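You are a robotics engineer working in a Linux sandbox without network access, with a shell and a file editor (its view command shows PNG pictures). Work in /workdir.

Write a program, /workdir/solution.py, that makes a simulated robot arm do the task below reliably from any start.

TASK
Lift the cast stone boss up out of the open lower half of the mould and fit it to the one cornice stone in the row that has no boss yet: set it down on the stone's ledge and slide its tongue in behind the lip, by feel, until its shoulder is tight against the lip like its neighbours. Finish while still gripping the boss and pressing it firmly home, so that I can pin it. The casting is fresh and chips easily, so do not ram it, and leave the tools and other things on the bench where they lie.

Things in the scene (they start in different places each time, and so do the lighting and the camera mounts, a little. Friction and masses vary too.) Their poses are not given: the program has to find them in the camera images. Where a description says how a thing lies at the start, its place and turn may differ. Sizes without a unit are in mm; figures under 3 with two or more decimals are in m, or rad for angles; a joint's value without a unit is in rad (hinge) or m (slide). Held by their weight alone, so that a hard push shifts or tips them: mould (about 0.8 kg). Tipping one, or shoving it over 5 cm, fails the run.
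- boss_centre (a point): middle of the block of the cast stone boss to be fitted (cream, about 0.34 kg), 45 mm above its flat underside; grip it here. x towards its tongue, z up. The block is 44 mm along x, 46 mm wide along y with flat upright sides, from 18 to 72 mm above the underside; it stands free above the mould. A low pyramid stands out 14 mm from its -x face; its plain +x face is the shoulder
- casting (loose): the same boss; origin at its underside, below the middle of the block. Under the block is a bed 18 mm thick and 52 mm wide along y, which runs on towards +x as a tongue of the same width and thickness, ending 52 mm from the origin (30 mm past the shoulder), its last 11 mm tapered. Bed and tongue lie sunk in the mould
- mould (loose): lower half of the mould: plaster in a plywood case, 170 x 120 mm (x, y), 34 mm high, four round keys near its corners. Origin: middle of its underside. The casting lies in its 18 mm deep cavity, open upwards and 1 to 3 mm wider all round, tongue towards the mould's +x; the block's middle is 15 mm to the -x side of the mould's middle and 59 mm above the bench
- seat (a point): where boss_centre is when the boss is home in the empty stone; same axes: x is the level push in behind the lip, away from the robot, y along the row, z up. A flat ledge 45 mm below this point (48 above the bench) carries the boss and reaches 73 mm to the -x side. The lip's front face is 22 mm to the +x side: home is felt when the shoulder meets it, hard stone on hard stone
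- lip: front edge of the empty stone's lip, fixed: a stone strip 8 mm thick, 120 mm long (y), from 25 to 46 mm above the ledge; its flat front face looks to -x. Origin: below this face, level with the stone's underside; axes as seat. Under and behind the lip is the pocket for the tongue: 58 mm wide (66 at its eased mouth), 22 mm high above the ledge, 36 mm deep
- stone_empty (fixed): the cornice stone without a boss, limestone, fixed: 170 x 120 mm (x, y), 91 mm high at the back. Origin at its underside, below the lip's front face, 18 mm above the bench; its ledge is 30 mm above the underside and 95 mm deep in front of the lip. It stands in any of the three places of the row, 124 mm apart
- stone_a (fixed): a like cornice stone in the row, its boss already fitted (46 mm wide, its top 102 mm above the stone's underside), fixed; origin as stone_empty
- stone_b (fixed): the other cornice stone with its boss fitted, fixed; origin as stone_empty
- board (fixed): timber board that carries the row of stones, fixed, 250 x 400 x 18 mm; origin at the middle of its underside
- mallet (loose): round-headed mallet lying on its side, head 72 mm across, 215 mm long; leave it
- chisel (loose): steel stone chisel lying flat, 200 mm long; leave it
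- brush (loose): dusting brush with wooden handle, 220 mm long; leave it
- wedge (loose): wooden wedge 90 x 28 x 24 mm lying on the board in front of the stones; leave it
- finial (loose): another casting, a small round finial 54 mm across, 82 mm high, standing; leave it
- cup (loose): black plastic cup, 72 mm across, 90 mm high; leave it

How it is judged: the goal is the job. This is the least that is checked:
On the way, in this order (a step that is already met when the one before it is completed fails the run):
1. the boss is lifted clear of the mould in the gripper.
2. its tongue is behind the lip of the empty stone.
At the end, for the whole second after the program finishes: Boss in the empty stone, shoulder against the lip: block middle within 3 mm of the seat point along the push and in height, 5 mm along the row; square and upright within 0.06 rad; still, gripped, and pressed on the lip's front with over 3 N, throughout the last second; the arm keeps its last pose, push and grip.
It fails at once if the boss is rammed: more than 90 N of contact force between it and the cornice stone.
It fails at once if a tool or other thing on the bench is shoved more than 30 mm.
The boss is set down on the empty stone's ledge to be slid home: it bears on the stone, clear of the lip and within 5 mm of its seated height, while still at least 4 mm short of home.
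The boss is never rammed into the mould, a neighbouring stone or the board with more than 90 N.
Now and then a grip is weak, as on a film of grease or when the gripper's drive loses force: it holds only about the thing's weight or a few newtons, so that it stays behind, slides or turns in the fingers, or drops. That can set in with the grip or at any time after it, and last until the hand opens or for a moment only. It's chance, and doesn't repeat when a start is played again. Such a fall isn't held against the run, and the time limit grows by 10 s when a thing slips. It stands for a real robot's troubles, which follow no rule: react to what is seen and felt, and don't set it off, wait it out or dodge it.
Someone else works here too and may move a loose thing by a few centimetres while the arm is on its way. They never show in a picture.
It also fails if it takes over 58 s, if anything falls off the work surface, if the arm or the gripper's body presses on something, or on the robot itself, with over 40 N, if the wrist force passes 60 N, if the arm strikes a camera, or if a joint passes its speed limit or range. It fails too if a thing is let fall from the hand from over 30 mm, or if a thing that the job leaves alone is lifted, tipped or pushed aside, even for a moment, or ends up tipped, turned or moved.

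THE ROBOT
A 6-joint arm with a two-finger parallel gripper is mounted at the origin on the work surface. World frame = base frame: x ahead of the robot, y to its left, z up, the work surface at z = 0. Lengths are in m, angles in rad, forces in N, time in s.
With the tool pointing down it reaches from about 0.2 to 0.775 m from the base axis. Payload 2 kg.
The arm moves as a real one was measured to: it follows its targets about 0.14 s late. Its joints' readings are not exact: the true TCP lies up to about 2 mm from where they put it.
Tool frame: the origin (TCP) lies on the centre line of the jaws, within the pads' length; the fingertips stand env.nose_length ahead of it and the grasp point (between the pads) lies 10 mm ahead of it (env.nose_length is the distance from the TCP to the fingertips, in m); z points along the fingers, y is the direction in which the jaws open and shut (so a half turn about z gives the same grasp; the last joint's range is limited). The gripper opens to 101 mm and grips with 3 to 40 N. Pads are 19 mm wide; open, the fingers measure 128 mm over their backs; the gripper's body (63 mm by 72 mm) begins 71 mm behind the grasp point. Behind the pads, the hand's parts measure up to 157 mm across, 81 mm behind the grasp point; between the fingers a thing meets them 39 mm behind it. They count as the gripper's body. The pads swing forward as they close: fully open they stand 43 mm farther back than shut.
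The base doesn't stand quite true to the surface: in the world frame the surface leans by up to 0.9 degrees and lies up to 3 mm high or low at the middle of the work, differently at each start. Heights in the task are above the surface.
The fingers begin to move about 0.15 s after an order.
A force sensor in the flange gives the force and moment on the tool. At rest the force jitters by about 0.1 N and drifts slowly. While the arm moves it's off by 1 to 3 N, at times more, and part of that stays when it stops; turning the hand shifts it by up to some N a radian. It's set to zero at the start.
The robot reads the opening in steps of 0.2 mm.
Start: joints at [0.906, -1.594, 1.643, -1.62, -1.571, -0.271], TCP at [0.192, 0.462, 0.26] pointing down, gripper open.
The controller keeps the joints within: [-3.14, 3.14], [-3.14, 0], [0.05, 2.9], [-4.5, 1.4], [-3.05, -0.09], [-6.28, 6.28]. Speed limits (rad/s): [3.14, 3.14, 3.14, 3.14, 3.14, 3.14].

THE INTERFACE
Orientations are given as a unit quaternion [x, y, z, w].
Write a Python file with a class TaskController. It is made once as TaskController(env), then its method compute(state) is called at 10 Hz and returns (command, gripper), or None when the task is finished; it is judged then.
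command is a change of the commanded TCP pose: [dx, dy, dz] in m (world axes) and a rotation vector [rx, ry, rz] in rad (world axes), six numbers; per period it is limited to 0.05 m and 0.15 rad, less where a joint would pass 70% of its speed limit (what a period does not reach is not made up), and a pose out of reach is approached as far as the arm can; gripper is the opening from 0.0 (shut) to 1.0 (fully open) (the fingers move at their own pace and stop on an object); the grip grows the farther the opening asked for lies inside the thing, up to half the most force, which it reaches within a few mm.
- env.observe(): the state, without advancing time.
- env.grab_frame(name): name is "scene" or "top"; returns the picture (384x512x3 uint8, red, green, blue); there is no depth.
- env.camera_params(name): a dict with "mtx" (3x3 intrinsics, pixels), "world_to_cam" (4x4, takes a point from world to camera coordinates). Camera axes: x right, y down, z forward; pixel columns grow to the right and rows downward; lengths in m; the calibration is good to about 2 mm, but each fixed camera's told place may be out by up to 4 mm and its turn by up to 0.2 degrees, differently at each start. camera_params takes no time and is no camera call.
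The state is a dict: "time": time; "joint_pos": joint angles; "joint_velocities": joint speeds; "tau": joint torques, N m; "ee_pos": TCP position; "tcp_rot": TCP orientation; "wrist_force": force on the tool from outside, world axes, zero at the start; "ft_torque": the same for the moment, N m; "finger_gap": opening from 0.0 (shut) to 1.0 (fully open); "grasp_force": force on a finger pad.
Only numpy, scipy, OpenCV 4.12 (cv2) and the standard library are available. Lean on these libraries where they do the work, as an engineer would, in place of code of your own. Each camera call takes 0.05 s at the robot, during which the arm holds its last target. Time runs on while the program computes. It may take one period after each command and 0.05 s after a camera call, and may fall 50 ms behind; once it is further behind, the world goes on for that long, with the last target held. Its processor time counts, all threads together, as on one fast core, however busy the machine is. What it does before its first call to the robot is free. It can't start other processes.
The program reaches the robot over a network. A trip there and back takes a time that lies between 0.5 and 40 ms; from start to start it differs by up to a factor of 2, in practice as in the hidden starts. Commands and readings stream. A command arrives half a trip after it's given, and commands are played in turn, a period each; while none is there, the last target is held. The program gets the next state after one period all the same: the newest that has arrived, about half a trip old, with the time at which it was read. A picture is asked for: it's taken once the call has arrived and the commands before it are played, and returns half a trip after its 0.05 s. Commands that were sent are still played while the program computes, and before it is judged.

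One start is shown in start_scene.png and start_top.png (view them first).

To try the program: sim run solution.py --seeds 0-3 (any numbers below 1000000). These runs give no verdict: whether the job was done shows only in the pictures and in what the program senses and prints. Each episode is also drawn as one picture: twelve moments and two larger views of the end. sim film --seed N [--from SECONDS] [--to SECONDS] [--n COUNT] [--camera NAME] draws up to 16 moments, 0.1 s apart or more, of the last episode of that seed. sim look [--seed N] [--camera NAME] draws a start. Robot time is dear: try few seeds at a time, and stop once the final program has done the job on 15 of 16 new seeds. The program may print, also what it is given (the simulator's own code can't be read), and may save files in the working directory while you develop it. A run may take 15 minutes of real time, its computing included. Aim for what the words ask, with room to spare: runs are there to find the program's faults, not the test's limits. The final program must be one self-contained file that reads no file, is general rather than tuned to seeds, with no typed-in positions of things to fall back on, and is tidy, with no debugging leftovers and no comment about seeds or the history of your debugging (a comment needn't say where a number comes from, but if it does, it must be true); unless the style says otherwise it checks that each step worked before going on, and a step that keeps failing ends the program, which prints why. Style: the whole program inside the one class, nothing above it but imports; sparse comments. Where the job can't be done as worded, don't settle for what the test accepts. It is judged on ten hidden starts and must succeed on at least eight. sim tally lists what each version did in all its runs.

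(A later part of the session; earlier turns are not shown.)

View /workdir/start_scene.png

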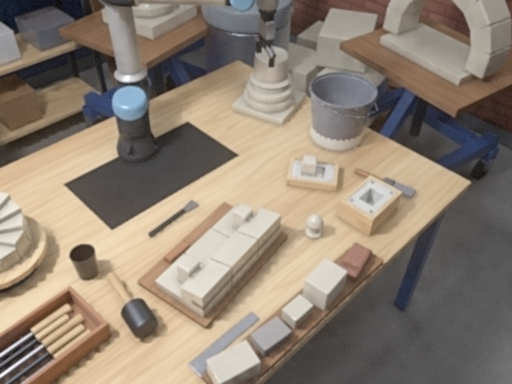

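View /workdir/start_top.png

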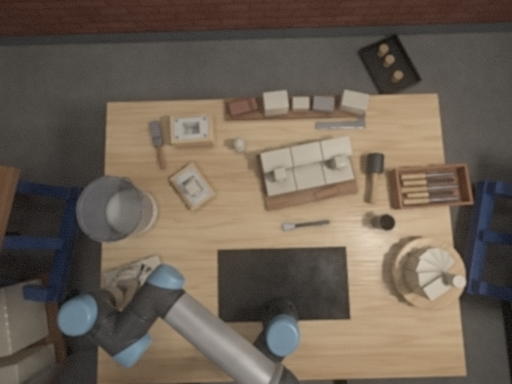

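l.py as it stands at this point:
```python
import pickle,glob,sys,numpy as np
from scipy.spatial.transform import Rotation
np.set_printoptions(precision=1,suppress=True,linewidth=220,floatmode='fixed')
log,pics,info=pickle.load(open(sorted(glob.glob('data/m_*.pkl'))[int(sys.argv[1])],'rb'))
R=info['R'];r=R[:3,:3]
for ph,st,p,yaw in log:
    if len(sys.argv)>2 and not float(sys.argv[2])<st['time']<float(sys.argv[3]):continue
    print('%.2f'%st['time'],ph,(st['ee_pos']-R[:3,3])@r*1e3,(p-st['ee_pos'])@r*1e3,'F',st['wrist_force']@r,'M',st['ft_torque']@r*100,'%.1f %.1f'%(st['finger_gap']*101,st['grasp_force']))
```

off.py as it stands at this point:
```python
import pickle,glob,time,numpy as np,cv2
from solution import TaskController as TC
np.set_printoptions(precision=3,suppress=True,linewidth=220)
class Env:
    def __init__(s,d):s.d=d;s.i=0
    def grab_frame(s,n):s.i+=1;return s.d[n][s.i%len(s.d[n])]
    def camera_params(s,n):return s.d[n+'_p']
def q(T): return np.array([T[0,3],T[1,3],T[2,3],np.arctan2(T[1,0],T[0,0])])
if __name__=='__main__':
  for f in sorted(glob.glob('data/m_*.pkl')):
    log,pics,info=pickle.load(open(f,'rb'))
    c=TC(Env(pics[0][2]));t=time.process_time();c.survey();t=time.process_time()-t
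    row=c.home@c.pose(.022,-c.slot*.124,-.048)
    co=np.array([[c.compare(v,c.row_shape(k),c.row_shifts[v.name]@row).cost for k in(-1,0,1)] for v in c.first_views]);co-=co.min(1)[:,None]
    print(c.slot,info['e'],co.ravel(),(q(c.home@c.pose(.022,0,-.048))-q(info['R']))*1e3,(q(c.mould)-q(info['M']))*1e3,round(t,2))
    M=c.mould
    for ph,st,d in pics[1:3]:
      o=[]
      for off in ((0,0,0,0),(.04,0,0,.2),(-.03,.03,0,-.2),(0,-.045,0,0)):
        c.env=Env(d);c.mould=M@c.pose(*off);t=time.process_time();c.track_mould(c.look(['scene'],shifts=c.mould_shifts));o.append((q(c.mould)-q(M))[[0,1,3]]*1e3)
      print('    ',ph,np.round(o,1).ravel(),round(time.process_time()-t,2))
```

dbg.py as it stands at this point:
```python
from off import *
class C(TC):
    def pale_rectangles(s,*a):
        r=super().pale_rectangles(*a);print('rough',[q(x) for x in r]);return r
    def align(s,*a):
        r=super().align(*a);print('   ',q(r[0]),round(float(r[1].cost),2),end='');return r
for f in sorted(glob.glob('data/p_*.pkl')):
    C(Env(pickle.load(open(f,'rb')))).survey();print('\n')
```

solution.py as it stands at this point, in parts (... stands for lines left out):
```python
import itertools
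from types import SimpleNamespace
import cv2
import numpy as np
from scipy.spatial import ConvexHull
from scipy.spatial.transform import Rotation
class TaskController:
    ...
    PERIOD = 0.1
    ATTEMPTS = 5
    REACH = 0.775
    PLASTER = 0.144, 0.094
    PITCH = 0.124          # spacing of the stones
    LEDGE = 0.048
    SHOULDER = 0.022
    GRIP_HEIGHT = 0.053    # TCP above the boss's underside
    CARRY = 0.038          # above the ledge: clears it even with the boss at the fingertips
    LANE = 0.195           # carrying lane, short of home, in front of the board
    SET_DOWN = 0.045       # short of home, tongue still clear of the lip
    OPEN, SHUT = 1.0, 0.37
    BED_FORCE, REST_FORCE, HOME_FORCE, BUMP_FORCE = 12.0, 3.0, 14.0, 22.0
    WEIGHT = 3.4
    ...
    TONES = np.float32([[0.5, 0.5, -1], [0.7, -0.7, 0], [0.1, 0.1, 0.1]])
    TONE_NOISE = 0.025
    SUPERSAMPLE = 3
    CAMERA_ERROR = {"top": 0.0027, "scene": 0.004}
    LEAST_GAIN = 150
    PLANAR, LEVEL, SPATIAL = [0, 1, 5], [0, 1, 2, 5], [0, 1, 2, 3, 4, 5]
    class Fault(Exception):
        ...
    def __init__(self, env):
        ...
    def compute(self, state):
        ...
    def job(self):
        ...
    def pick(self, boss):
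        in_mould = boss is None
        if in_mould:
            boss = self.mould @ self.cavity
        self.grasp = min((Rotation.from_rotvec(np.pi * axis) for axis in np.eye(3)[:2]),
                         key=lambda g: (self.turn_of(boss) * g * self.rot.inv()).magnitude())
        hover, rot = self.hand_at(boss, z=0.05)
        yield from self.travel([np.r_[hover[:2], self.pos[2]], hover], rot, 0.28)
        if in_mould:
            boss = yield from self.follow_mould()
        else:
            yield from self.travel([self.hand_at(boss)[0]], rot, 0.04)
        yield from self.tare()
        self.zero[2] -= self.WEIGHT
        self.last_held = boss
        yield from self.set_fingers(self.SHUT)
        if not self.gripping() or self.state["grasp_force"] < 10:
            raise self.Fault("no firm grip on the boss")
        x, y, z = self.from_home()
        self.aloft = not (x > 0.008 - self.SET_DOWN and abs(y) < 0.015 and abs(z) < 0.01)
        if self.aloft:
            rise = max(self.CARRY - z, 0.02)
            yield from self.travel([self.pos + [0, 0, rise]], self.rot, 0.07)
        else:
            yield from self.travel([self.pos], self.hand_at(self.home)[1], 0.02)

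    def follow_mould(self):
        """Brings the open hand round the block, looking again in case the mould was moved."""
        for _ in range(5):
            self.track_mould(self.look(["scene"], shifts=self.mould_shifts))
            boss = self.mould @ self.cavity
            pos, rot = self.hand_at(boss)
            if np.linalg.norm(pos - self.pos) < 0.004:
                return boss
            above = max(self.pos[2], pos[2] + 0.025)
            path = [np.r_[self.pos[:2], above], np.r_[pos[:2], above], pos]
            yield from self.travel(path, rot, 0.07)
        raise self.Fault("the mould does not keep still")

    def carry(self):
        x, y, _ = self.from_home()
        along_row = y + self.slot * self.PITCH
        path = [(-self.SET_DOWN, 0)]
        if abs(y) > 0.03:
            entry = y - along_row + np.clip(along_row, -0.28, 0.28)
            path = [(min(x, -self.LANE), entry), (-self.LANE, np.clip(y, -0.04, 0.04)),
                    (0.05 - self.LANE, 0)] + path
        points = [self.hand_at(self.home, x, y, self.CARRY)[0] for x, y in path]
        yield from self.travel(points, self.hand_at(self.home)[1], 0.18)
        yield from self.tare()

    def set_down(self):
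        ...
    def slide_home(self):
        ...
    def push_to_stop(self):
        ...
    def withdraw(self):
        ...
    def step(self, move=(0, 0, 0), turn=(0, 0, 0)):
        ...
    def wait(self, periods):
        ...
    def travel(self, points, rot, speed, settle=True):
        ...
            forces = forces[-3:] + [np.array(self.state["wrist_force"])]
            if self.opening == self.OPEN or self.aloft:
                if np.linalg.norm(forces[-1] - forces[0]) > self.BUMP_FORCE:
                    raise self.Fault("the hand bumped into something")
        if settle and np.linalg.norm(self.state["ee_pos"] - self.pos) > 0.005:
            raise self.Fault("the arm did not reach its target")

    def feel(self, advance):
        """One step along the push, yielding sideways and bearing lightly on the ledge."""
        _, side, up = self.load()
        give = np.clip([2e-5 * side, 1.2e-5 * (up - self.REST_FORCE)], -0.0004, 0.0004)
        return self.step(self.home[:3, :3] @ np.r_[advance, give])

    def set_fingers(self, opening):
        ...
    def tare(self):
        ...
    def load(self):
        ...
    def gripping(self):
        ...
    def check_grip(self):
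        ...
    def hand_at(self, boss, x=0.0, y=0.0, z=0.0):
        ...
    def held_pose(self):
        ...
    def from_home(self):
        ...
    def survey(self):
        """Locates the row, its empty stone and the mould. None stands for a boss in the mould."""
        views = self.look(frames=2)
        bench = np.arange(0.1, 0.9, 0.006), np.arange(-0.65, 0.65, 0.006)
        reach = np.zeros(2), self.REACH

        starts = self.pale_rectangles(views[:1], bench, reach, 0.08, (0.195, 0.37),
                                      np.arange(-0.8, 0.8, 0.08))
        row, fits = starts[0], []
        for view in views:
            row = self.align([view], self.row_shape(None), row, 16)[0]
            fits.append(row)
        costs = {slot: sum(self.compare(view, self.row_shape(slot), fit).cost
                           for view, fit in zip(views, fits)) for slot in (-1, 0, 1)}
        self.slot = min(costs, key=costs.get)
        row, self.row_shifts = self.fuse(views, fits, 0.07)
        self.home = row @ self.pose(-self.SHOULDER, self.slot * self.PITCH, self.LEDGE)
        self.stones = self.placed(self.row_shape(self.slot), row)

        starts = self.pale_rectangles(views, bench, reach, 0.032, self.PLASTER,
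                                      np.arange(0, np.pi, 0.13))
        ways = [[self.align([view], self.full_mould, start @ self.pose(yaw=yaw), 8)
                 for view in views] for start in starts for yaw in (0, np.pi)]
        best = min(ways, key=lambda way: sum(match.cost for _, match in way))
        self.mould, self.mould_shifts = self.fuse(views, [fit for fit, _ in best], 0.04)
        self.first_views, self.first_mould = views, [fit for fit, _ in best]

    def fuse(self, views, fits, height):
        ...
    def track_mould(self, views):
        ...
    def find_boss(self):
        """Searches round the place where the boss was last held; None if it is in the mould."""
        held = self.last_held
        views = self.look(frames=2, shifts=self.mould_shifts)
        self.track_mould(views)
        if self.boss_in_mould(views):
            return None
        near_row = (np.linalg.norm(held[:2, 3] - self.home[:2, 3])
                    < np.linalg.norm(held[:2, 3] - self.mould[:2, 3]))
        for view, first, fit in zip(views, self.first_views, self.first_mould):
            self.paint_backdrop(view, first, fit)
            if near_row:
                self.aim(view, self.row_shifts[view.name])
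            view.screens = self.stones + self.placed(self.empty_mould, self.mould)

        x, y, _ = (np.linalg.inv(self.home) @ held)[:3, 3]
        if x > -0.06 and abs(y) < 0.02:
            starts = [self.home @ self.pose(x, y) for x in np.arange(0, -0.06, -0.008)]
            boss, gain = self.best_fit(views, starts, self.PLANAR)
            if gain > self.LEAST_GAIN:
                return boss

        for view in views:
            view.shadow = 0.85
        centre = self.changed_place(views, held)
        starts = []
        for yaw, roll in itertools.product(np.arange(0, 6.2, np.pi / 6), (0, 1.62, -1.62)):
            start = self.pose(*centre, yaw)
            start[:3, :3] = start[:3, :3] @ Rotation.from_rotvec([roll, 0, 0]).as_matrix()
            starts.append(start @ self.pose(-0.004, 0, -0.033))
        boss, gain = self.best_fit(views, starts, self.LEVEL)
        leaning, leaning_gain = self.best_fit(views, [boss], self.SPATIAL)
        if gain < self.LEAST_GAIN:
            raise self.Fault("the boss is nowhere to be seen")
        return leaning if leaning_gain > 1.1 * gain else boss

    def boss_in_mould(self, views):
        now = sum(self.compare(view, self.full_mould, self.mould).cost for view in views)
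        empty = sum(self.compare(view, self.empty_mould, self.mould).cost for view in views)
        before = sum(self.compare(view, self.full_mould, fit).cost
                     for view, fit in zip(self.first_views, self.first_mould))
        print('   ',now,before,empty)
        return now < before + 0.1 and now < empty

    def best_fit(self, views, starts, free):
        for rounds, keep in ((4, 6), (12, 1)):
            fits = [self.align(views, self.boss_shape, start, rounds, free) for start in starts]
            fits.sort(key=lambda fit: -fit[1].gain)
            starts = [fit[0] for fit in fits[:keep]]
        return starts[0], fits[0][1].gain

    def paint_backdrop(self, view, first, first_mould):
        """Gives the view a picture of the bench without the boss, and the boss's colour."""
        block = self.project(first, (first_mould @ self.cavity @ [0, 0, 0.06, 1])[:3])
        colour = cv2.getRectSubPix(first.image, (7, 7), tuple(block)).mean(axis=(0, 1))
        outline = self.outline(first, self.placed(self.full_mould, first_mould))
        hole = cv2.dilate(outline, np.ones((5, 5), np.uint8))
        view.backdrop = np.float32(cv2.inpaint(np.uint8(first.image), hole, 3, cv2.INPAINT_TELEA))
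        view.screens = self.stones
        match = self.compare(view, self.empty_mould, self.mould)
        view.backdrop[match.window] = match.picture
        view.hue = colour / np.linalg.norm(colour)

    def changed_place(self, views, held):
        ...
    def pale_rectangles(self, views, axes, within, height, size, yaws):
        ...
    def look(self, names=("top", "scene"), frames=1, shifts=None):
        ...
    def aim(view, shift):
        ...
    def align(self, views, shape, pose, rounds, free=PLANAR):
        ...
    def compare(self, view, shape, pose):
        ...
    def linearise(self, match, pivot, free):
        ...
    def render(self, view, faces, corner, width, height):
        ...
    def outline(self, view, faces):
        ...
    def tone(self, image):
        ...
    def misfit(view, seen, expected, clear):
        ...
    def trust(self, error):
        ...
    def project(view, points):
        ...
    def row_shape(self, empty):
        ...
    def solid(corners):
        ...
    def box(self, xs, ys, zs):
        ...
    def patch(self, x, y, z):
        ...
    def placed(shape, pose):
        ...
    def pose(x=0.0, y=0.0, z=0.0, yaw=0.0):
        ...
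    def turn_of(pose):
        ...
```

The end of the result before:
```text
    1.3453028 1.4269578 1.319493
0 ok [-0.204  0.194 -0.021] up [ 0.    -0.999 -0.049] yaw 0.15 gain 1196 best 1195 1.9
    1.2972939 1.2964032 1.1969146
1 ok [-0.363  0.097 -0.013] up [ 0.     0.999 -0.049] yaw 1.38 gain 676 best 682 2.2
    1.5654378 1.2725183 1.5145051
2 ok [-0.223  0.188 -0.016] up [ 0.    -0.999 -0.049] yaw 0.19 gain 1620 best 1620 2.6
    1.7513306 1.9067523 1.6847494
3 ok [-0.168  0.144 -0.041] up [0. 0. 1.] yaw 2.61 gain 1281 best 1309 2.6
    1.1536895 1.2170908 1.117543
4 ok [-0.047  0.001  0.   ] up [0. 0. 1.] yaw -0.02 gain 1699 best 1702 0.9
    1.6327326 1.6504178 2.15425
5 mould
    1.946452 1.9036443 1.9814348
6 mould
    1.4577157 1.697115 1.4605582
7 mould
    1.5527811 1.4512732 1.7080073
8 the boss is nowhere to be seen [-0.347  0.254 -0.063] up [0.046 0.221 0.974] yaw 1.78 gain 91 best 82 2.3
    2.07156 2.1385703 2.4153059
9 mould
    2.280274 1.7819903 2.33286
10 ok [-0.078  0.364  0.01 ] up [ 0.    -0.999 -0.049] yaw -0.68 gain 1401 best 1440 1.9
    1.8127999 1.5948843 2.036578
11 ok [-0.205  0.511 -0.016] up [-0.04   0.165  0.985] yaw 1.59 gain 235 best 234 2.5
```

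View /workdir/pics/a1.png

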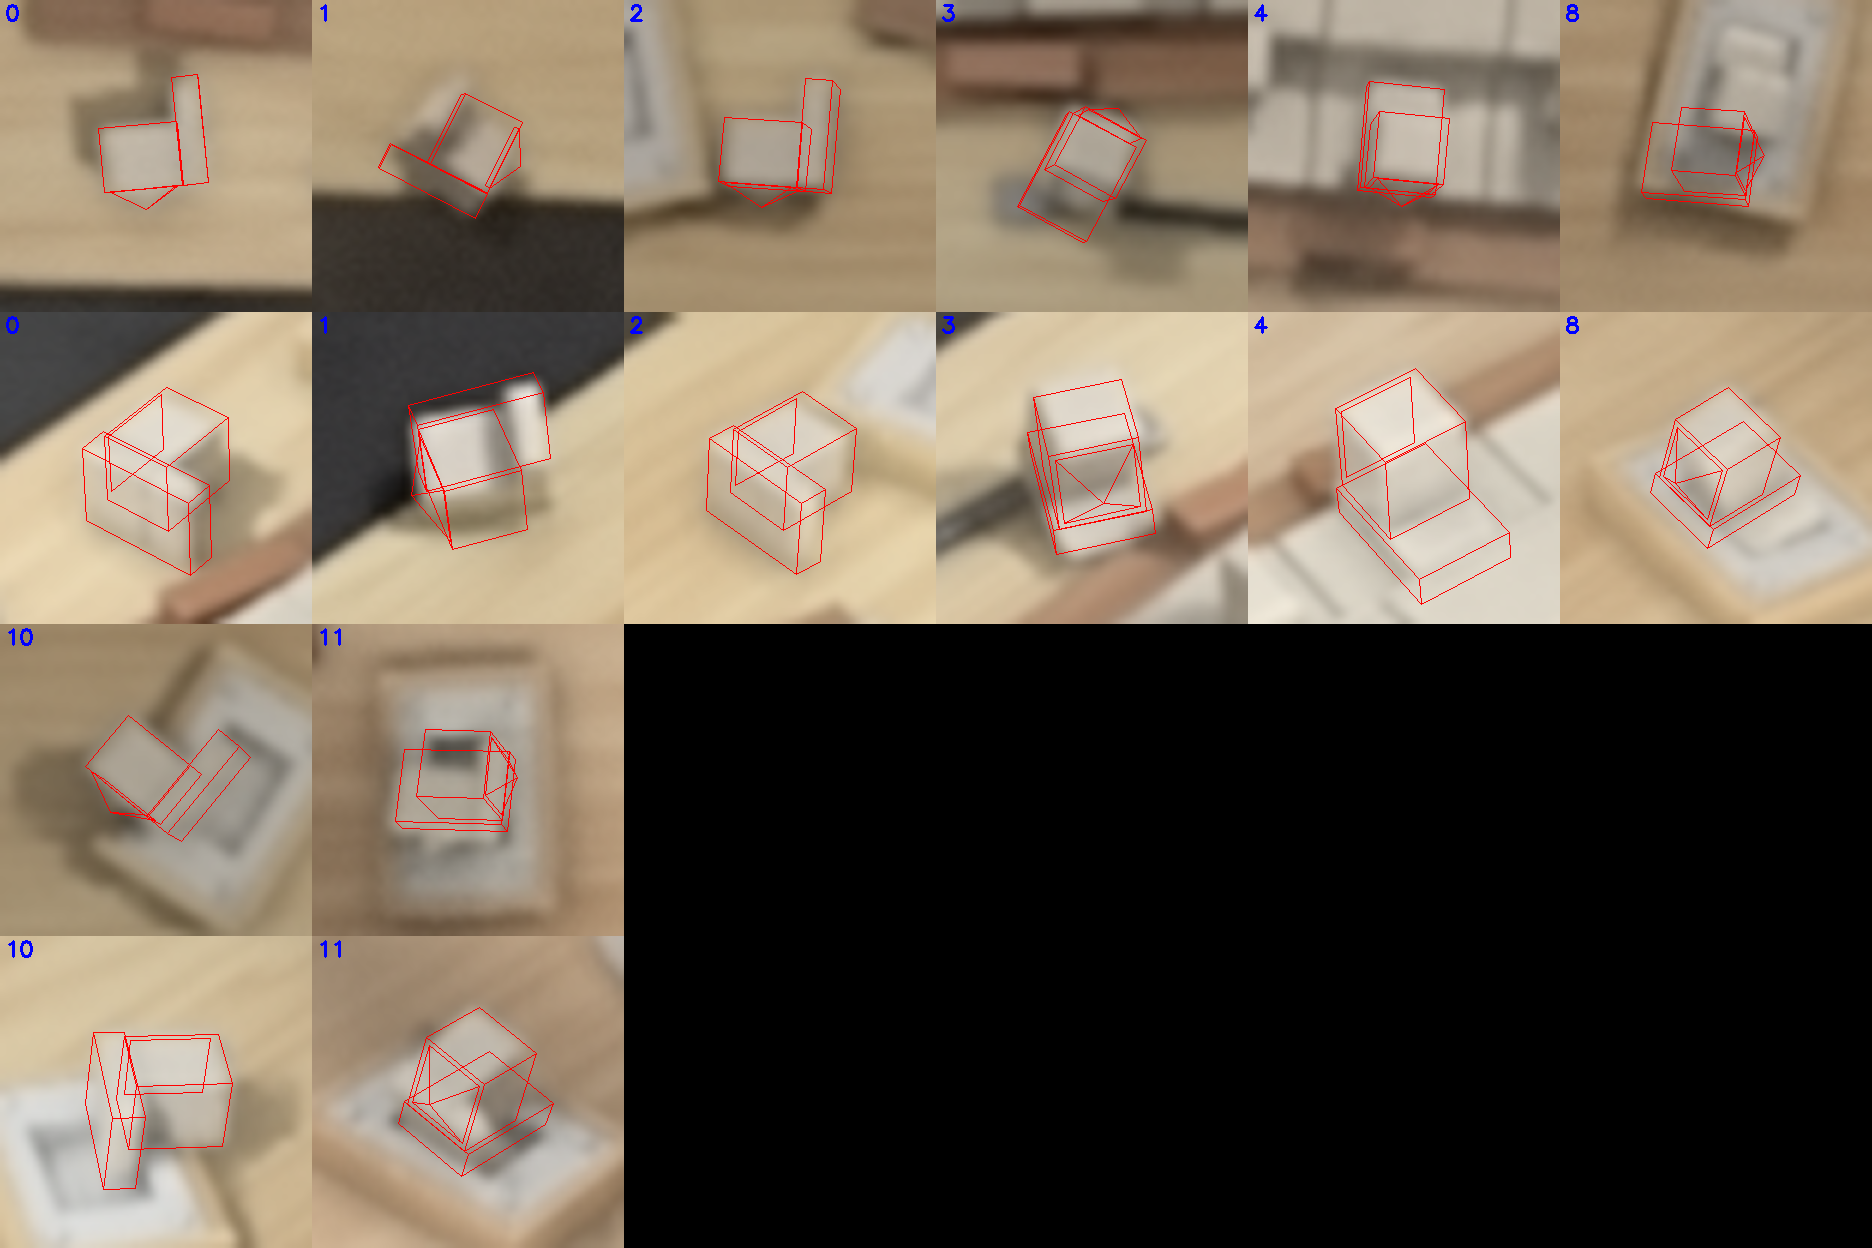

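```bash
cd /workdir; python3 - <<'E'
s=open('solution.py').read()
def rep(a,b):
    global s
    assert s.count(a)==1,a
    s=s.replace(a,b)
rep('''        if self.boss_in_mould(views):
            return None
        near_row = (np.linalg.norm(held[:2, 3] - self.home[:2, 3])
                    < np.linalg.norm(held[:2, 3] - self.mould[:2, 3]))
''','''        to_mould = np.linalg.norm(held[:2, 3] - self.mould[:2, 3])
        empty, full = (sum(self.compare(view, shape, self.mould).cost for view in views)
                       for shape in (self.empty_mould, self.full_mould))
        if to_mould < 0.08 and full < empty - 0.1:
            return None
''')
rep("            if near_row:\n","            if np.linalg.norm(held[:2, 3] - self.home[:2, 3]) < to_mould:\n")
a=s.index('        x, y, _ = (np.linalg.inv(self.home) @ held)');b=s.index('    def paint_backdrop')
s=s[:a]+'''        x, y, _ = (np.linalg.inv(self.home) @ held)[:3, 3]
        if x > -0.06 and abs(y) < 0.02:
            starts = [self.home @ self.pose(x, y) for x in np.arange(0, -0.06, -0.008)]
            boss, gain = self.best_fits(views, starts, 8, self.PLANAR)[0]
            if gain > self.LEAST_GAIN:
                return boss
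        return self.find_fallen(views, held)

    def find_fallen(self, views, held):
        """Tries every way the boss can lie; one that stands, even leaning, can be picked up."""
        for view in views:
            view.shadow = 0.85
        centre = self.changed_place(views, held)
        lies = (0, 0, 0), (1.62, 0, 0), (-1.62, 0, 0), (0, -1.5, 0), (0, np.pi, 0)
        starts = []
        for yaw, lie in itertools.product(np.arange(12) * np.pi / 6, lies):
            start = self.pose(*centre, yaw)
            start[:3, :3] = start[:3, :3] @ Rotation.from_rotvec(lie).as_matrix()
            starts.append(start @ self.pose(-0.004, 0, -0.033))
        level = self.best_fits(views, starts, 3, self.LEVEL)
        leaning = self.best_fits(views, [fit for fit, _ in level[:10]], 10, self.SPATIAL)
        level = self.best_fits(views, [fit for fit, _ in level[:3]], 8, self.LEVEL)
        boss, gain = leaning[0] if leaning[0][1] > 1.08 * level[0][1] else level[0]
        if gain < self.LEAST_GAIN:
            raise self.Fault("the boss is nowhere to be seen")
        if boss[2, 2] < np.cos(0.6):
            raise self.Fault("the boss has toppled and cannot be gripped from above")
        return boss

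    def best_fits(self, views, starts, rounds, free):
        fits = [self.align(views, self.boss_shape, start, rounds, free) for start in starts]
        return sorted(((fit, match.gain) for fit, match in fits), key=lambda fit: -fit[1])

'''+s[b:]
a=s.index('        hover, rot = self.hand_at(boss, z=0.05)');b=s.index('        yield from self.tare()\n        self.zero[2]')
s=s[:a]+'''        # A boss that has been dropped may stand proud, so the last part is then done by feel.
        stand_off = 0.0 if self.last_held is None else 0.02
        hover, rot = self.hand_at(boss, z=0.05)
        yield from self.travel([np.r_[hover[:2], self.pos[2]], hover], rot, 0.28)
        if in_mould:
            boss = yield from self.follow_mould(stand_off)
        else:
            yield from self.travel([self.hand_at(boss, z=stand_off)[0]], rot, 0.05)
        if stand_off:
            yield from self.creep(-stand_off * boss[:3, 2])
'''+s[b:]
rep("def follow_mould(self):","def follow_mould(self, stand_off):")
rep("            pos, rot = self.hand_at(boss)\n","            pos, rot = self.hand_at(boss, z=stand_off)\n")
rep('''    def feel(self''','''    def creep(self, move):
        """Moves slowly; backs off a little and stops if the hand touches something."""
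        before = np.array(self.state["wrist_force"])
        for part in [move / 16] * 16 + [0 * move] * 2:
            yield self.step(part)
            if np.linalg.norm(self.state["wrist_force"] - before) > 5:
                yield self.step(self.state["ee_pos"] - self.pos - 0.3 * move)
                yield from self.wait(2)
                return

    def feel(self''')
rep("self.hand_at(self.home)[1], 0.18)","self.hand_at(self.home)[1], 0.15)")
open('solution.py','w').write(s)
E
OPENBLAS_NUM_THREADS=1 python3 fo.py
```

View /workdir/pics/a1.png

```text
0 the boss has toppled and cannot be gripped from above [-0.193  0.196 -0.028] up [ 0.986 -0.155  0.055] yaw 0.12 gain 1315 best 1314 3.3
1 the boss has toppled and cannot be gripped from above [-0.334  0.068 -0.008] up [-0.568  0.798  0.202] yaw 2.61 gain 878 best 896 3.1
2 the boss has toppled and cannot be gripped from above [-0.212  0.193 -0.027] up [ 0.995 -0.07   0.077] yaw -0.31 gain 1797 best 1792 3.6
3 ok [-0.189  0.15  -0.032] up [-0.33  -0.114  0.937] yaw -0.46 gain 1473 best 1458 3.0
4 ok [-0.047  0.001  0.   ] up [0. 0. 1.] yaw -0.02 gain 1699 best 1702 0.8
5 mould
6 ok [-0.017 -0.     0.   ] up [0. 0. 1.] yaw 0.02 gain 1062 best 1062 0.7
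7 ok [-0.016 -0.002  0.   ] up [0. 0. 1.] yaw 0.02 gain 1316 best 1321 0.8
8 mould
9 mould
10 the boss has toppled and cannot be gripped from above [-0.083  0.371  0.005] up [-0.309 -0.951 -0.02 ] yaw -0.73 gain 1443 best 1453 3.2
11 mould
```

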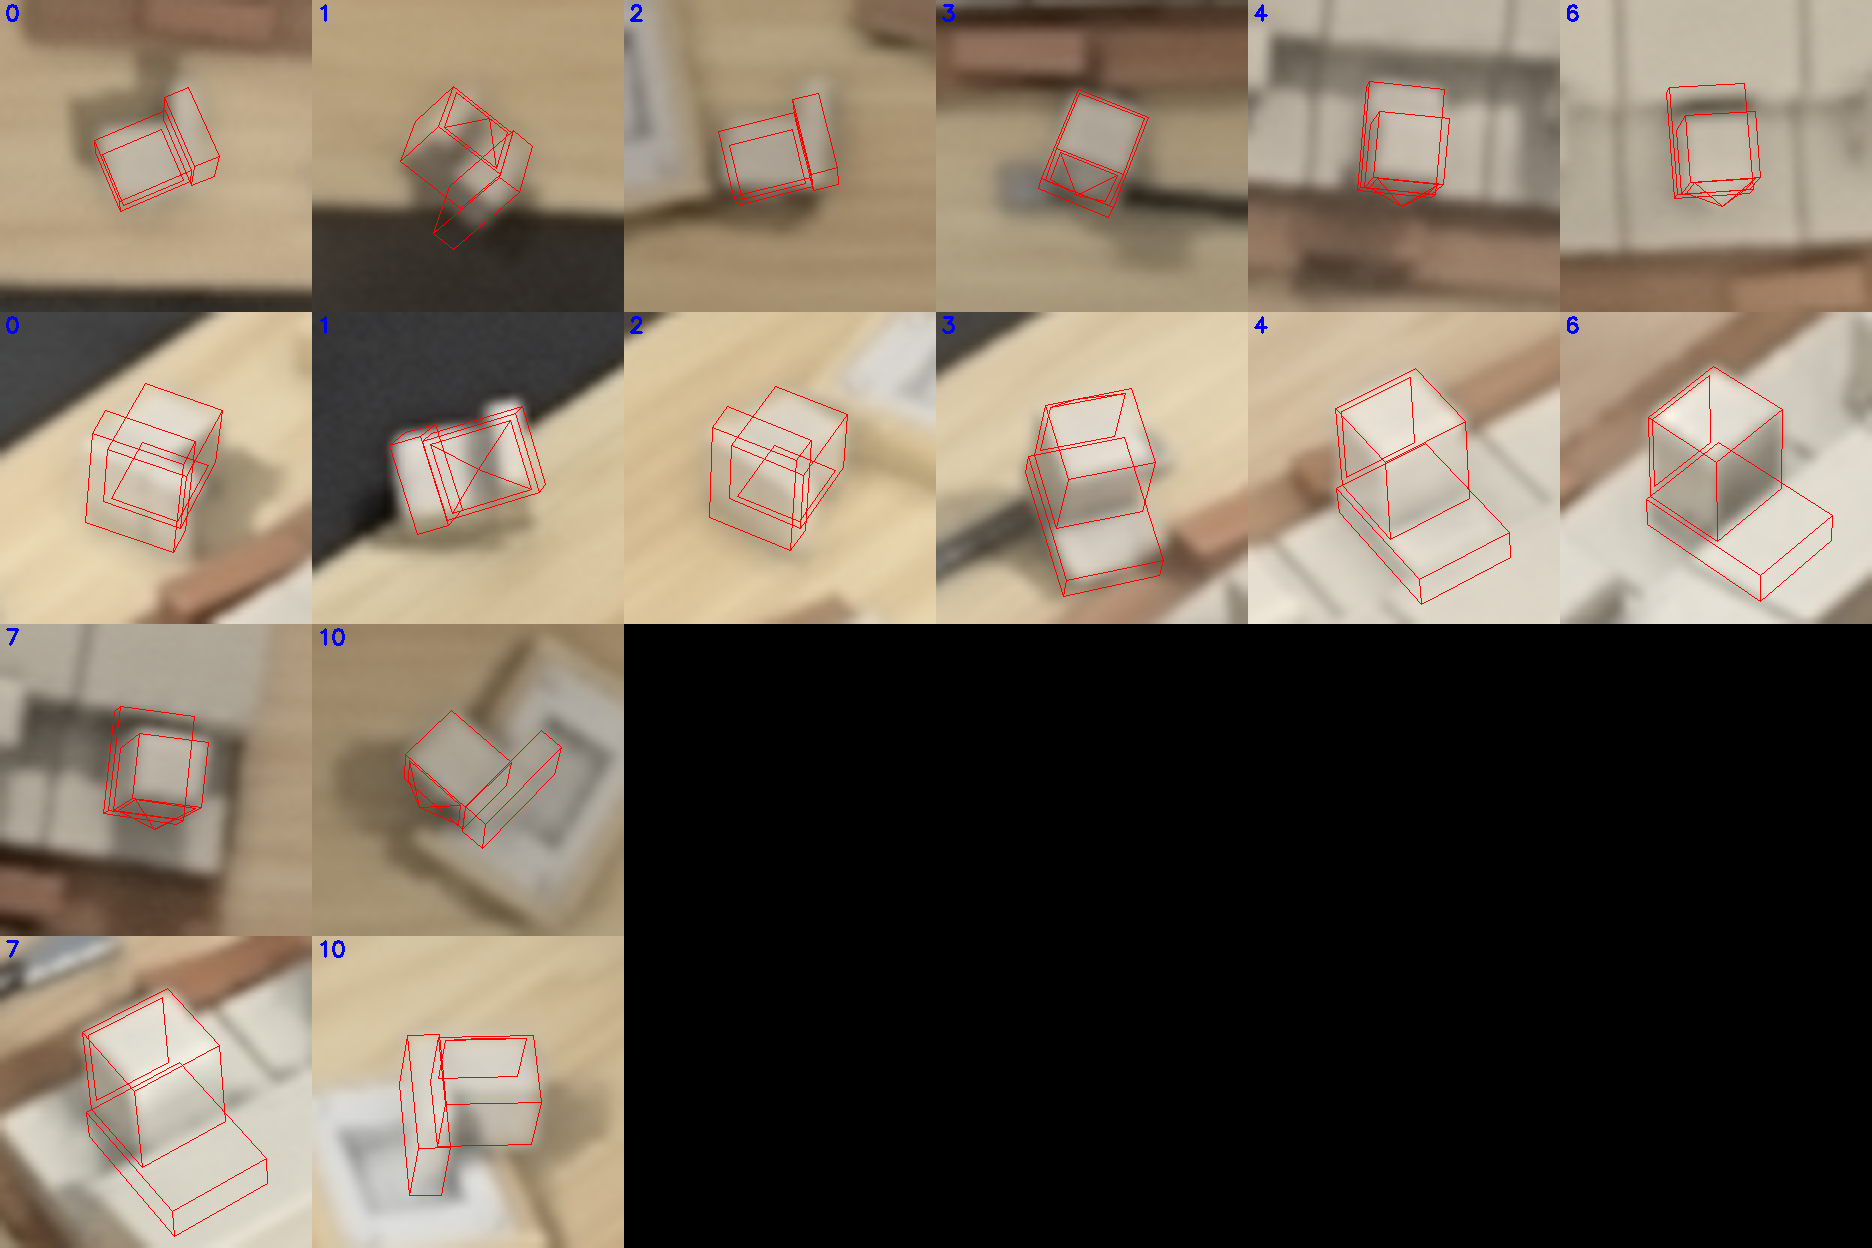

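```bash
cd /workdir; r(){ python3 mk.py "$1" 0.5; sim run dev.py --seeds $2 | grep -vE "drawn|printed|^[0-9]+ run"; }
r "ph=='set_down' and z<.025" 25
r "ph=='slide_home' and x>-.02" 27
r "ph=='pick' and s.aloft and z>0.0" 28
r "ph=='carry' and np.linalg.norm(s.state['ee_pos'][:2]-(s.mould@s.cavity)[:2,3])>0.001" 31
r "ph=='carry' and abs(y)<0.2 and x<-.18" 23
python3 mk.py; sed -i 's/^        self.stones = self.placed(self.row_shape(self.slot), row)/&; self.home=self.home@self.pose(0,0.009)/' dev.py;  sim run dev.py --seeds 32 | grep -v drawn
sed -i 's/pose(0,0.009)/pose(0,-0.006)/' dev.py;  sim run dev.py --seeds 33 | grep -v drawn
```

```text
seed 25: ran (42.34 s, 0.92 s of it while the program computed)
  peaks (forces smoothed over 0.04 s; joint_speed as a share of its limit): {'wrist_N': 14.4, 'joint_speed': 0.28}
    inject set_down 13.8917 [-0.045  0.     0.024]
    14.1 s: the boss has left the fingers
    found (array([-0.047 ,  0.0011,  0.    ]), array([ 0.  ,  0.  , -0.02])) 0.6
    The boss is home, gripped and pressed against the lip.
    end: from home [ 4.5  0.4 -0.3] load [-12.5   0.1   5.7] peaks {'set_down': 16, 'slide_home': 17}
    data/m_1799217000130877133.pkl
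seed 27: ran (54.3 s, 1.68 s of it while the program computed)
  peaks (forces smoothed over 0.04 s; joint_speed as a share of its limit): {'wrist_N': 14.47, 'joint_speed': 0.3}
    7.3 s: the boss has left the fingers
    found None 0.1
    inject slide_home 33.8 [-0.02  -0.    -0.002]
    34.0 s: the boss has left the fingers
    found (array([-0.0158, -0.0023,  0.    ]), array([0.  , 0.  , 0.02])) 0.9
    The boss is home, gripped and pressed against the lip.
    end: from home [ 2.6 -1.5  0.5] load [-12.5   0.1   5.8] peaks {'set_down': 18, 'slide_home': 16}
    data/m_1799217091008472347.pkl
seed 28: ran (41.26 s, 5.64 s of it while the program computed)
  peaks (forces smoothed over 0.04 s; joint_speed as a share of its limit): {'wrist_N': 23.69, 'joint_speed': 0.29}
    inject pick 6.8333 [-0.301  0.241  0.001]
    7.0 s: the boss has left the fingers
    found None 0.1
    17.6 s: no firm grip on the boss
    found None 0.1
    28.1 s: no firm grip on the boss
    32.0 s: the boss is nowhere to be seen
    36.7 s: the boss is nowhere to be seen
    Stopped: the boss is not fitted after 5 attempts.
    end: from home [-588.1  324.5  158.9] load [2.2 1.4 4. ] peaks {}
    data/m_1799217154954182039.pkl
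seed 31: ran (51.26 s, 0.93 s of it while the program computed)
  peaks (forces smoothed over 0.04 s; joint_speed as a share of its limit): {'wrist_N': 37.73, 'joint_speed': 0.24}
    inject carry 8.1917 [-0.218  0.516  0.038]
    8.4 s: the boss has left the fingers
    found None 0.1
    18.7 s: no firm grip on the boss
    found None 0.1
    28.9 s: no firm grip on the boss
    found None 0.1
    39.2 s: no firm grip on the boss
    found None 0.1
    49.6 s: no firm grip on the boss
    Stopped: the boss is not fitted after 5 attempts.
    end: from home [-217.8  518.9  -32.5] load [-2.2 -0.7  8.5] peaks {}
    data/m_1799217233836644695.pkl
seed 23: ran (50.86 s, 2.35 s of it while the program computed)
  peaks (forces smoothed over 0.04 s; joint_speed as a share of its limit): {'wrist_N': 17.74, 'joint_speed': 0.26}
    6.7 s: the boss has left the fingers
    found None 0.1
    inject carry 20.7 [-0.219  0.188  0.038]
    20.9 s: the boss has left the fingers
    found (array([-0.2273,  0.1404, -0.0453]), array([0.  , 0.  , 0.17])) 2.4
    The boss is home, gripped and pressed against the lip.
    end: from home [5.4 0.1 5.5] load [-12.2   0.1   6.7] peaks {'set_down': 15, 'slide_home': 19}
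    data/m_1799217322290031087.pkl
seed 32: ran (31.97 s, 1.37 s of it while the program computed)
  peaks (forces smoothed over 0.04 s; joint_speed as a share of its limit): {'wrist_N': 16.09, 'joint_speed': 0.21}
  printed:
    The boss is home, gripped and pressed against the lip.
    end: from home [ 4.6 -9.4  3. ] load [-12.5  -0.6   6.1] peaks {'set_down': 16, 'slide_home': 18}
    data/m_1799217365527933672.pkl
1 run
seed 33: ran (24.7 s, 0.79 s of it while the program computed)
  peaks (forces smoothed over 0.04 s; joint_speed as a share of its limit): {'wrist_N': 15.16, 'joint_speed': 0.41}
  printed:
    The boss is home, gripped and pressed against the lip.
    end: from home [ 0.9  3.6 -0.2] load [-12.9  -0.4   5.7] peaks {'set_down': 17, 'slide_home': 16}
    data/m_1799217406431328523.pkl
1 run
```

```bash
cd /workdir; python3 l.py -5 15.5 18 | cut -c1-130; python3 l.py -4 16.5 19 | cut -c1-130; cat > s3.py <<'E'
from off import *
import sys
rows=[]
for f in sys.argv[1:]:
  log,pics,info=pickle.load(open(f,'rb'));t=[]
  for k,held,m in info['finds'][:3]:
   d=pics[k][2]
   for n in('top','scene'):
    im,P=d[n];u=P@np.r_[held[:2,3],.05,1];u=u[:2]/u[2]
    t.append(cv2.resize(cv2.getRectSubPix(im.astype(np.uint8),(52,52),(float(u[0]),float(u[1]))),None,fx=6,fy=6,interpolation=cv2.INTER_CUBIC)[...,::-1])
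  rows.append(np.hstack(t))
cv2.imwrite('pics/a1.png',np.vstack(rows))
E
python3 s3.py data/m_1799217154954182039.pkl data/m_1799217233836644695.pkl
cat > dbg.py <<'E'
from off import *
out=[]
for f in sorted(glob.glob('data/p_*.pkl')):
    c=TC(Env(pickle.load(open(f,'rb'))));c.survey();row=c.home@c.pose(.022,-c.slot*.124,-.048);o=[]
    for v in c.first_views:
        T=c.row_shifts[v.name]@row;co=[];xs=np.array([.018,.020,.022,.024,.026])
        for sh in xs: c.SHOULDER=sh;co.append(c.compare(v,c.row_shape(c.slot),T).cost)
        o.append(np.array(co)-min(co))
    out.append(o)
print(np.mean(out,0)*1000)
E
python3 dbg.py
```

View /workdir/pics/a1.png

```text
15.59 pick [-323.5  242.6   82.3] [-0.0 -0.0 -2.8] F [-2.3 -1.1  1.6] M [ 1.4 -7.7 -4.3] 101.0 0.0
15.69 pick [-323.5  242.6   81.1] [-0.0 -0.0 -2.8] F [-2.2 -1.6  1.1] M [ 2.3 -6.4 -5.8] 101.0 0.0
15.79 pick [-323.5  242.6   79.8] [-0.0  0.0 -2.8] F [-1.9 -0.7  0.5] M [ 1.5 -5.4 -3.8] 101.0 0.0
15.89 pick [-323.5  242.6   78.6] [-0.0  0.0 -2.8] F [-1.0 -0.3 -0.5] M [ 1.0 -2.4 -3.2] 101.0 0.0
15.99 pick [-323.5  242.6   77.3] [ 0.0  0.0 -2.8] F [-1.5 -1.3  0.4] M [ 1.5 -5.0 -3.8] 101.0 0.0
16.09 pick [-323.5  242.6   76.1] [-0.0  0.0 -2.8] F [-1.5 -0.9  1.3] M [-0.6 -6.5 -3.3] 101.0 0.0
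16.19 pick [-323.5  242.6   74.8] [-0.0  0.0 -2.8] F [-2.3 -0.8  0.7] M [ 0.3 -7.4 -4.5] 101.0 0.0
16.29 pick [-323.5  242.6   73.6] [ 0.0  0.0 -2.8] F [-1.4 -0.2  1.1] M [-2.1 -6.7 -2.3] 101.0 0.0
16.39 pick [-323.5  242.6   72.3] [-0.0 -0.0 -2.8] F [-1.9 -0.5  0.5] M [ 0.1 -6.1 -3.7] 101.0 0.0
16.49 pick [-323.5  242.6   71.1] [-0.0 -0.0 -1.6] F [-1.4 -0.0  0.6] M [-0.6 -4.9 -3.4] 101.0 0.0
16.59 pick [-323.6  242.6   70.0] [ 0.0  0.0 -0.5] F [-1.4 -1.0  0.7] M [ 1.7 -4.4 -3.5] 101.0 0.0
16.69 pick [-323.6  242.6   69.6] [ 0.0  0.0 -0.1] F [-1.3 -1.0  0.2] M [ 2.2 -3.7 -3.3] 101.0 0.0
16.79 pick [-323.5  242.6   69.5] [ 0.0  0.0 -0.0] F [-1.2 -1.2  0.5] M [ 2.1 -3.8 -4.6] 101.0 0.0
16.89 pick [-323.5  242.6   69.5] [-0.0  0.0 -0.0] F [-1.1 -1.1  0.3] M [ 3.0 -3.8 -3.8] 101.0 0.0
16.99 pick [-323.5  242.6   69.5] [-0.0 -0.0 -0.0] F [-1.4 -1.4  0.5] M [ 2.8 -4.2 -3.5] 101.0 0.0
17.09 pick [-323.5  242.6   69.5] [-0.0 -0.0 -0.0] F [-1.2 -1.2  0.5] M [ 3.0 -3.4 -3.2] 101.0 0.0
17.19 pick [-323.5  242.6   69.5] [-0.0 -0.0 -0.0] F [-1.3 -1.0  0.7] M [ 1.9 -3.6 -3.5] 98.3 0.0
17.29 pick [-323.5  242.6   69.5] [-0.0 -0.0 -0.0] F [-1.1 -1.0  0.6] M [ 2.7 -4.1 -2.6] 90.2 0.0
17.39 pick [-323.4  242.3   69.6] [-0.2  0.3 -0.1] F [-1.1 -5.6  4.4] M [-138.5  -14.1   -7.0] 78.7 2.1
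17.49 pick [-323.1  242.2   69.8] [-0.4  0.4 -0.3] F [ -2.9 -10.0  12.1] M [-258.0   41.7    1.2] 68.0 17.7
17.59 job [-323.1  242.2   70.0] [0.0 0.0 0.0] F [-2.3 -8.7 10.1] M [-227.8   19.9   -1.0] 68.0 17.9
17.69 wait [-323.0  242.1   70.0] [-0.1  0.1 -0.1] F [-2.2 -8.3  9.2] M [-207.4   21.2   -0.9] 67.8 18.1
17.79 wait [-322.7  241.7   70.5] [-0.4  0.4 -0.5] F [ -6.6 -15.4  24.1] M [-416.8  164.8   -5.5] 66.7 15.7
17.89 wait [-322.6  241.6   70.8] [-0.5  0.5 -0.8] F [ -6.2 -13.5  19.7] M [-367.5  138.1   -6.0] 66.4 14.6
17.99 withdraw [-322.6  241.6   70.8] [-0.5  0.6 -0.9] F [ -6.1 -13.2  19.7] M [-361.7  136.7   -6.4] 66.4 14.6
16.54 pick [-239.8  518.5   84.3] [-0.0 -0.0 -2.8] F [ 0.9 -3.6  0.7] M [-2.7  0.2  6.0] 101.0 0.0
16.64 pick [-239.8  518.5   83.1] [-0.0  0.0 -2.8] F [ 1.7 -4.1  0.1] M [-3.4 -0.9  6.9] 101.0 0.0
16.74 pick [-239.8  518.5   81.8] [-0.0 -0.0 -2.8] F [ 0.9 -4.3  0.5] M [-4.5  1.0  6.8] 101.0 0.0
16.84 pick [-239.8  518.5   80.6] [-0.0 -0.0 -2.8] F [ 0.5 -3.5  0.5] M [-2.9  0.4  6.3] 101.0 0.0
16.94 pick [-239.8  518.5   79.3] [-0.0 -0.0 -2.8] F [-0.0 -3.3 -0.3] M [-3.2 -1.0  6.4] 101.0 0.0
17.04 pick [-239.8  518.5   78.1] [-0.0  0.0 -2.8] F [-0.5 -3.2 -0.8] M [-3.1  0.3  5.2] 101.0 0.0
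17.14 pick [-239.8  518.5   76.8] [ 0.0  0.0 -2.8] F [ 0.4 -3.1 -0.2] M [-3.2 -0.8  5.5] 101.0 0.0
17.24 pick [-239.8  518.5   75.6] [-0.0  0.0 -2.8] F [ 0.3 -3.0 -0.6] M [-3.2 -0.7  4.9] 101.0 0.0
17.34 pick [-239.8  518.5   74.3] [-0.0  0.0 -2.8] F [ 0.3 -3.7  0.5] M [-2.9  0.4  6.1] 101.0 0.0
17.44 pick [-239.8  518.5   73.1] [-0.0  0.0 -2.8] F [ 1.0 -3.0  0.4] M [-2.7 -0.8  5.0] 101.0 0.0
17.54 pick [-239.8  518.5   71.8] [-0.0 -0.0 -2.8] F [ 0.6 -4.4 -0.6] M [-4.5 -2.1  7.0] 101.0 0.0
17.64 pick [-239.8  518.5   70.6] [-0.0 -0.0 -2.8] F [ 0.6 -4.1  0.3] M [-4.1 -1.7  5.9] 101.0 0.0
17.74 pick [-239.8  518.5   69.3] [ 0.0  0.0 -1.6] F [ 1.1 -3.7  0.4] M [-3.8 -0.2  6.6] 101.0 0.0
17.84 pick [-239.8  518.5   68.2] [ 0.0  0.0 -0.5] F [ 1.5 -3.0  0.3] M [-2.8 -1.3  4.5] 101.0 0.0
17.94 pick [-239.8  518.5   67.8] [ 0.0  0.0 -0.1] F [ 1.0 -3.4  0.0] M [-3.2 -0.3  5.3] 101.0 0.0
18.04 pick [-239.8  518.5   67.8] [ 0.0  0.0 -0.0] F [ 1.1 -3.2  0.2] M [-3.1 -1.4  6.2] 101.0 0.0
18.14 pick [-239.8  518.5   67.7] [-0.0  0.0 -0.0] F [ 0.9 -3.2  0.4] M [-2.8 -1.7  5.7] 101.0 0.0
18.24 pick [-239.8  518.5   67.7] [0.0 0.0 0.0] F [ 0.8 -3.2  0.0] M [-2.9 -0.6  5.2] 101.0 0.0
18.34 pick [-239.8  518.5   67.7] [0.0 0.0 0.0] F [ 1.0 -3.1  0.2] M [-2.1 -0.3  5.7] 101.0 0.0
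18.44 pick [-239.8  518.6   67.8] [-0.0 -0.1 -0.1] F [-4.2  0.7 26.3] M [304.3 148.2  25.8] 98.3 14.9
18.54 pick [-238.5  520.6   70.4] [-1.3 -2.1 -2.6] F [-7.3  1.1 35.3] M [334.0 236.3  42.7] 95.6 17.4
18.64 pick [-238.5  520.6   70.6] [-1.3 -2.1 -2.9] F [-6.7  1.1 35.1] M [335.9 228.6  41.7] 95.4 17.4
18.74 job [-238.5  520.6   70.6] [0.0 0.0 0.0] F [-6.7  1.0 35.3] M [334.7 229.2  41.1] 95.4 17.4
18.84 wait [-238.5  520.9   71.0] [-0.0 -0.3 -0.3] F [-8.8  0.2 34.9] M [316.8 282.2  51.6] 95.1 17.4
18.94 wait [-237.8  522.0   72.6] [-0.7 -1.4 -1.9] F [-9.7 -0.1 36.5] M [289.1 291.8  52.0] 93.6 18.0
[[ 2.173  1.75   1.464  2.497  3.245]
 [12.704  3.348  3.646 13.636 28.027]]
```

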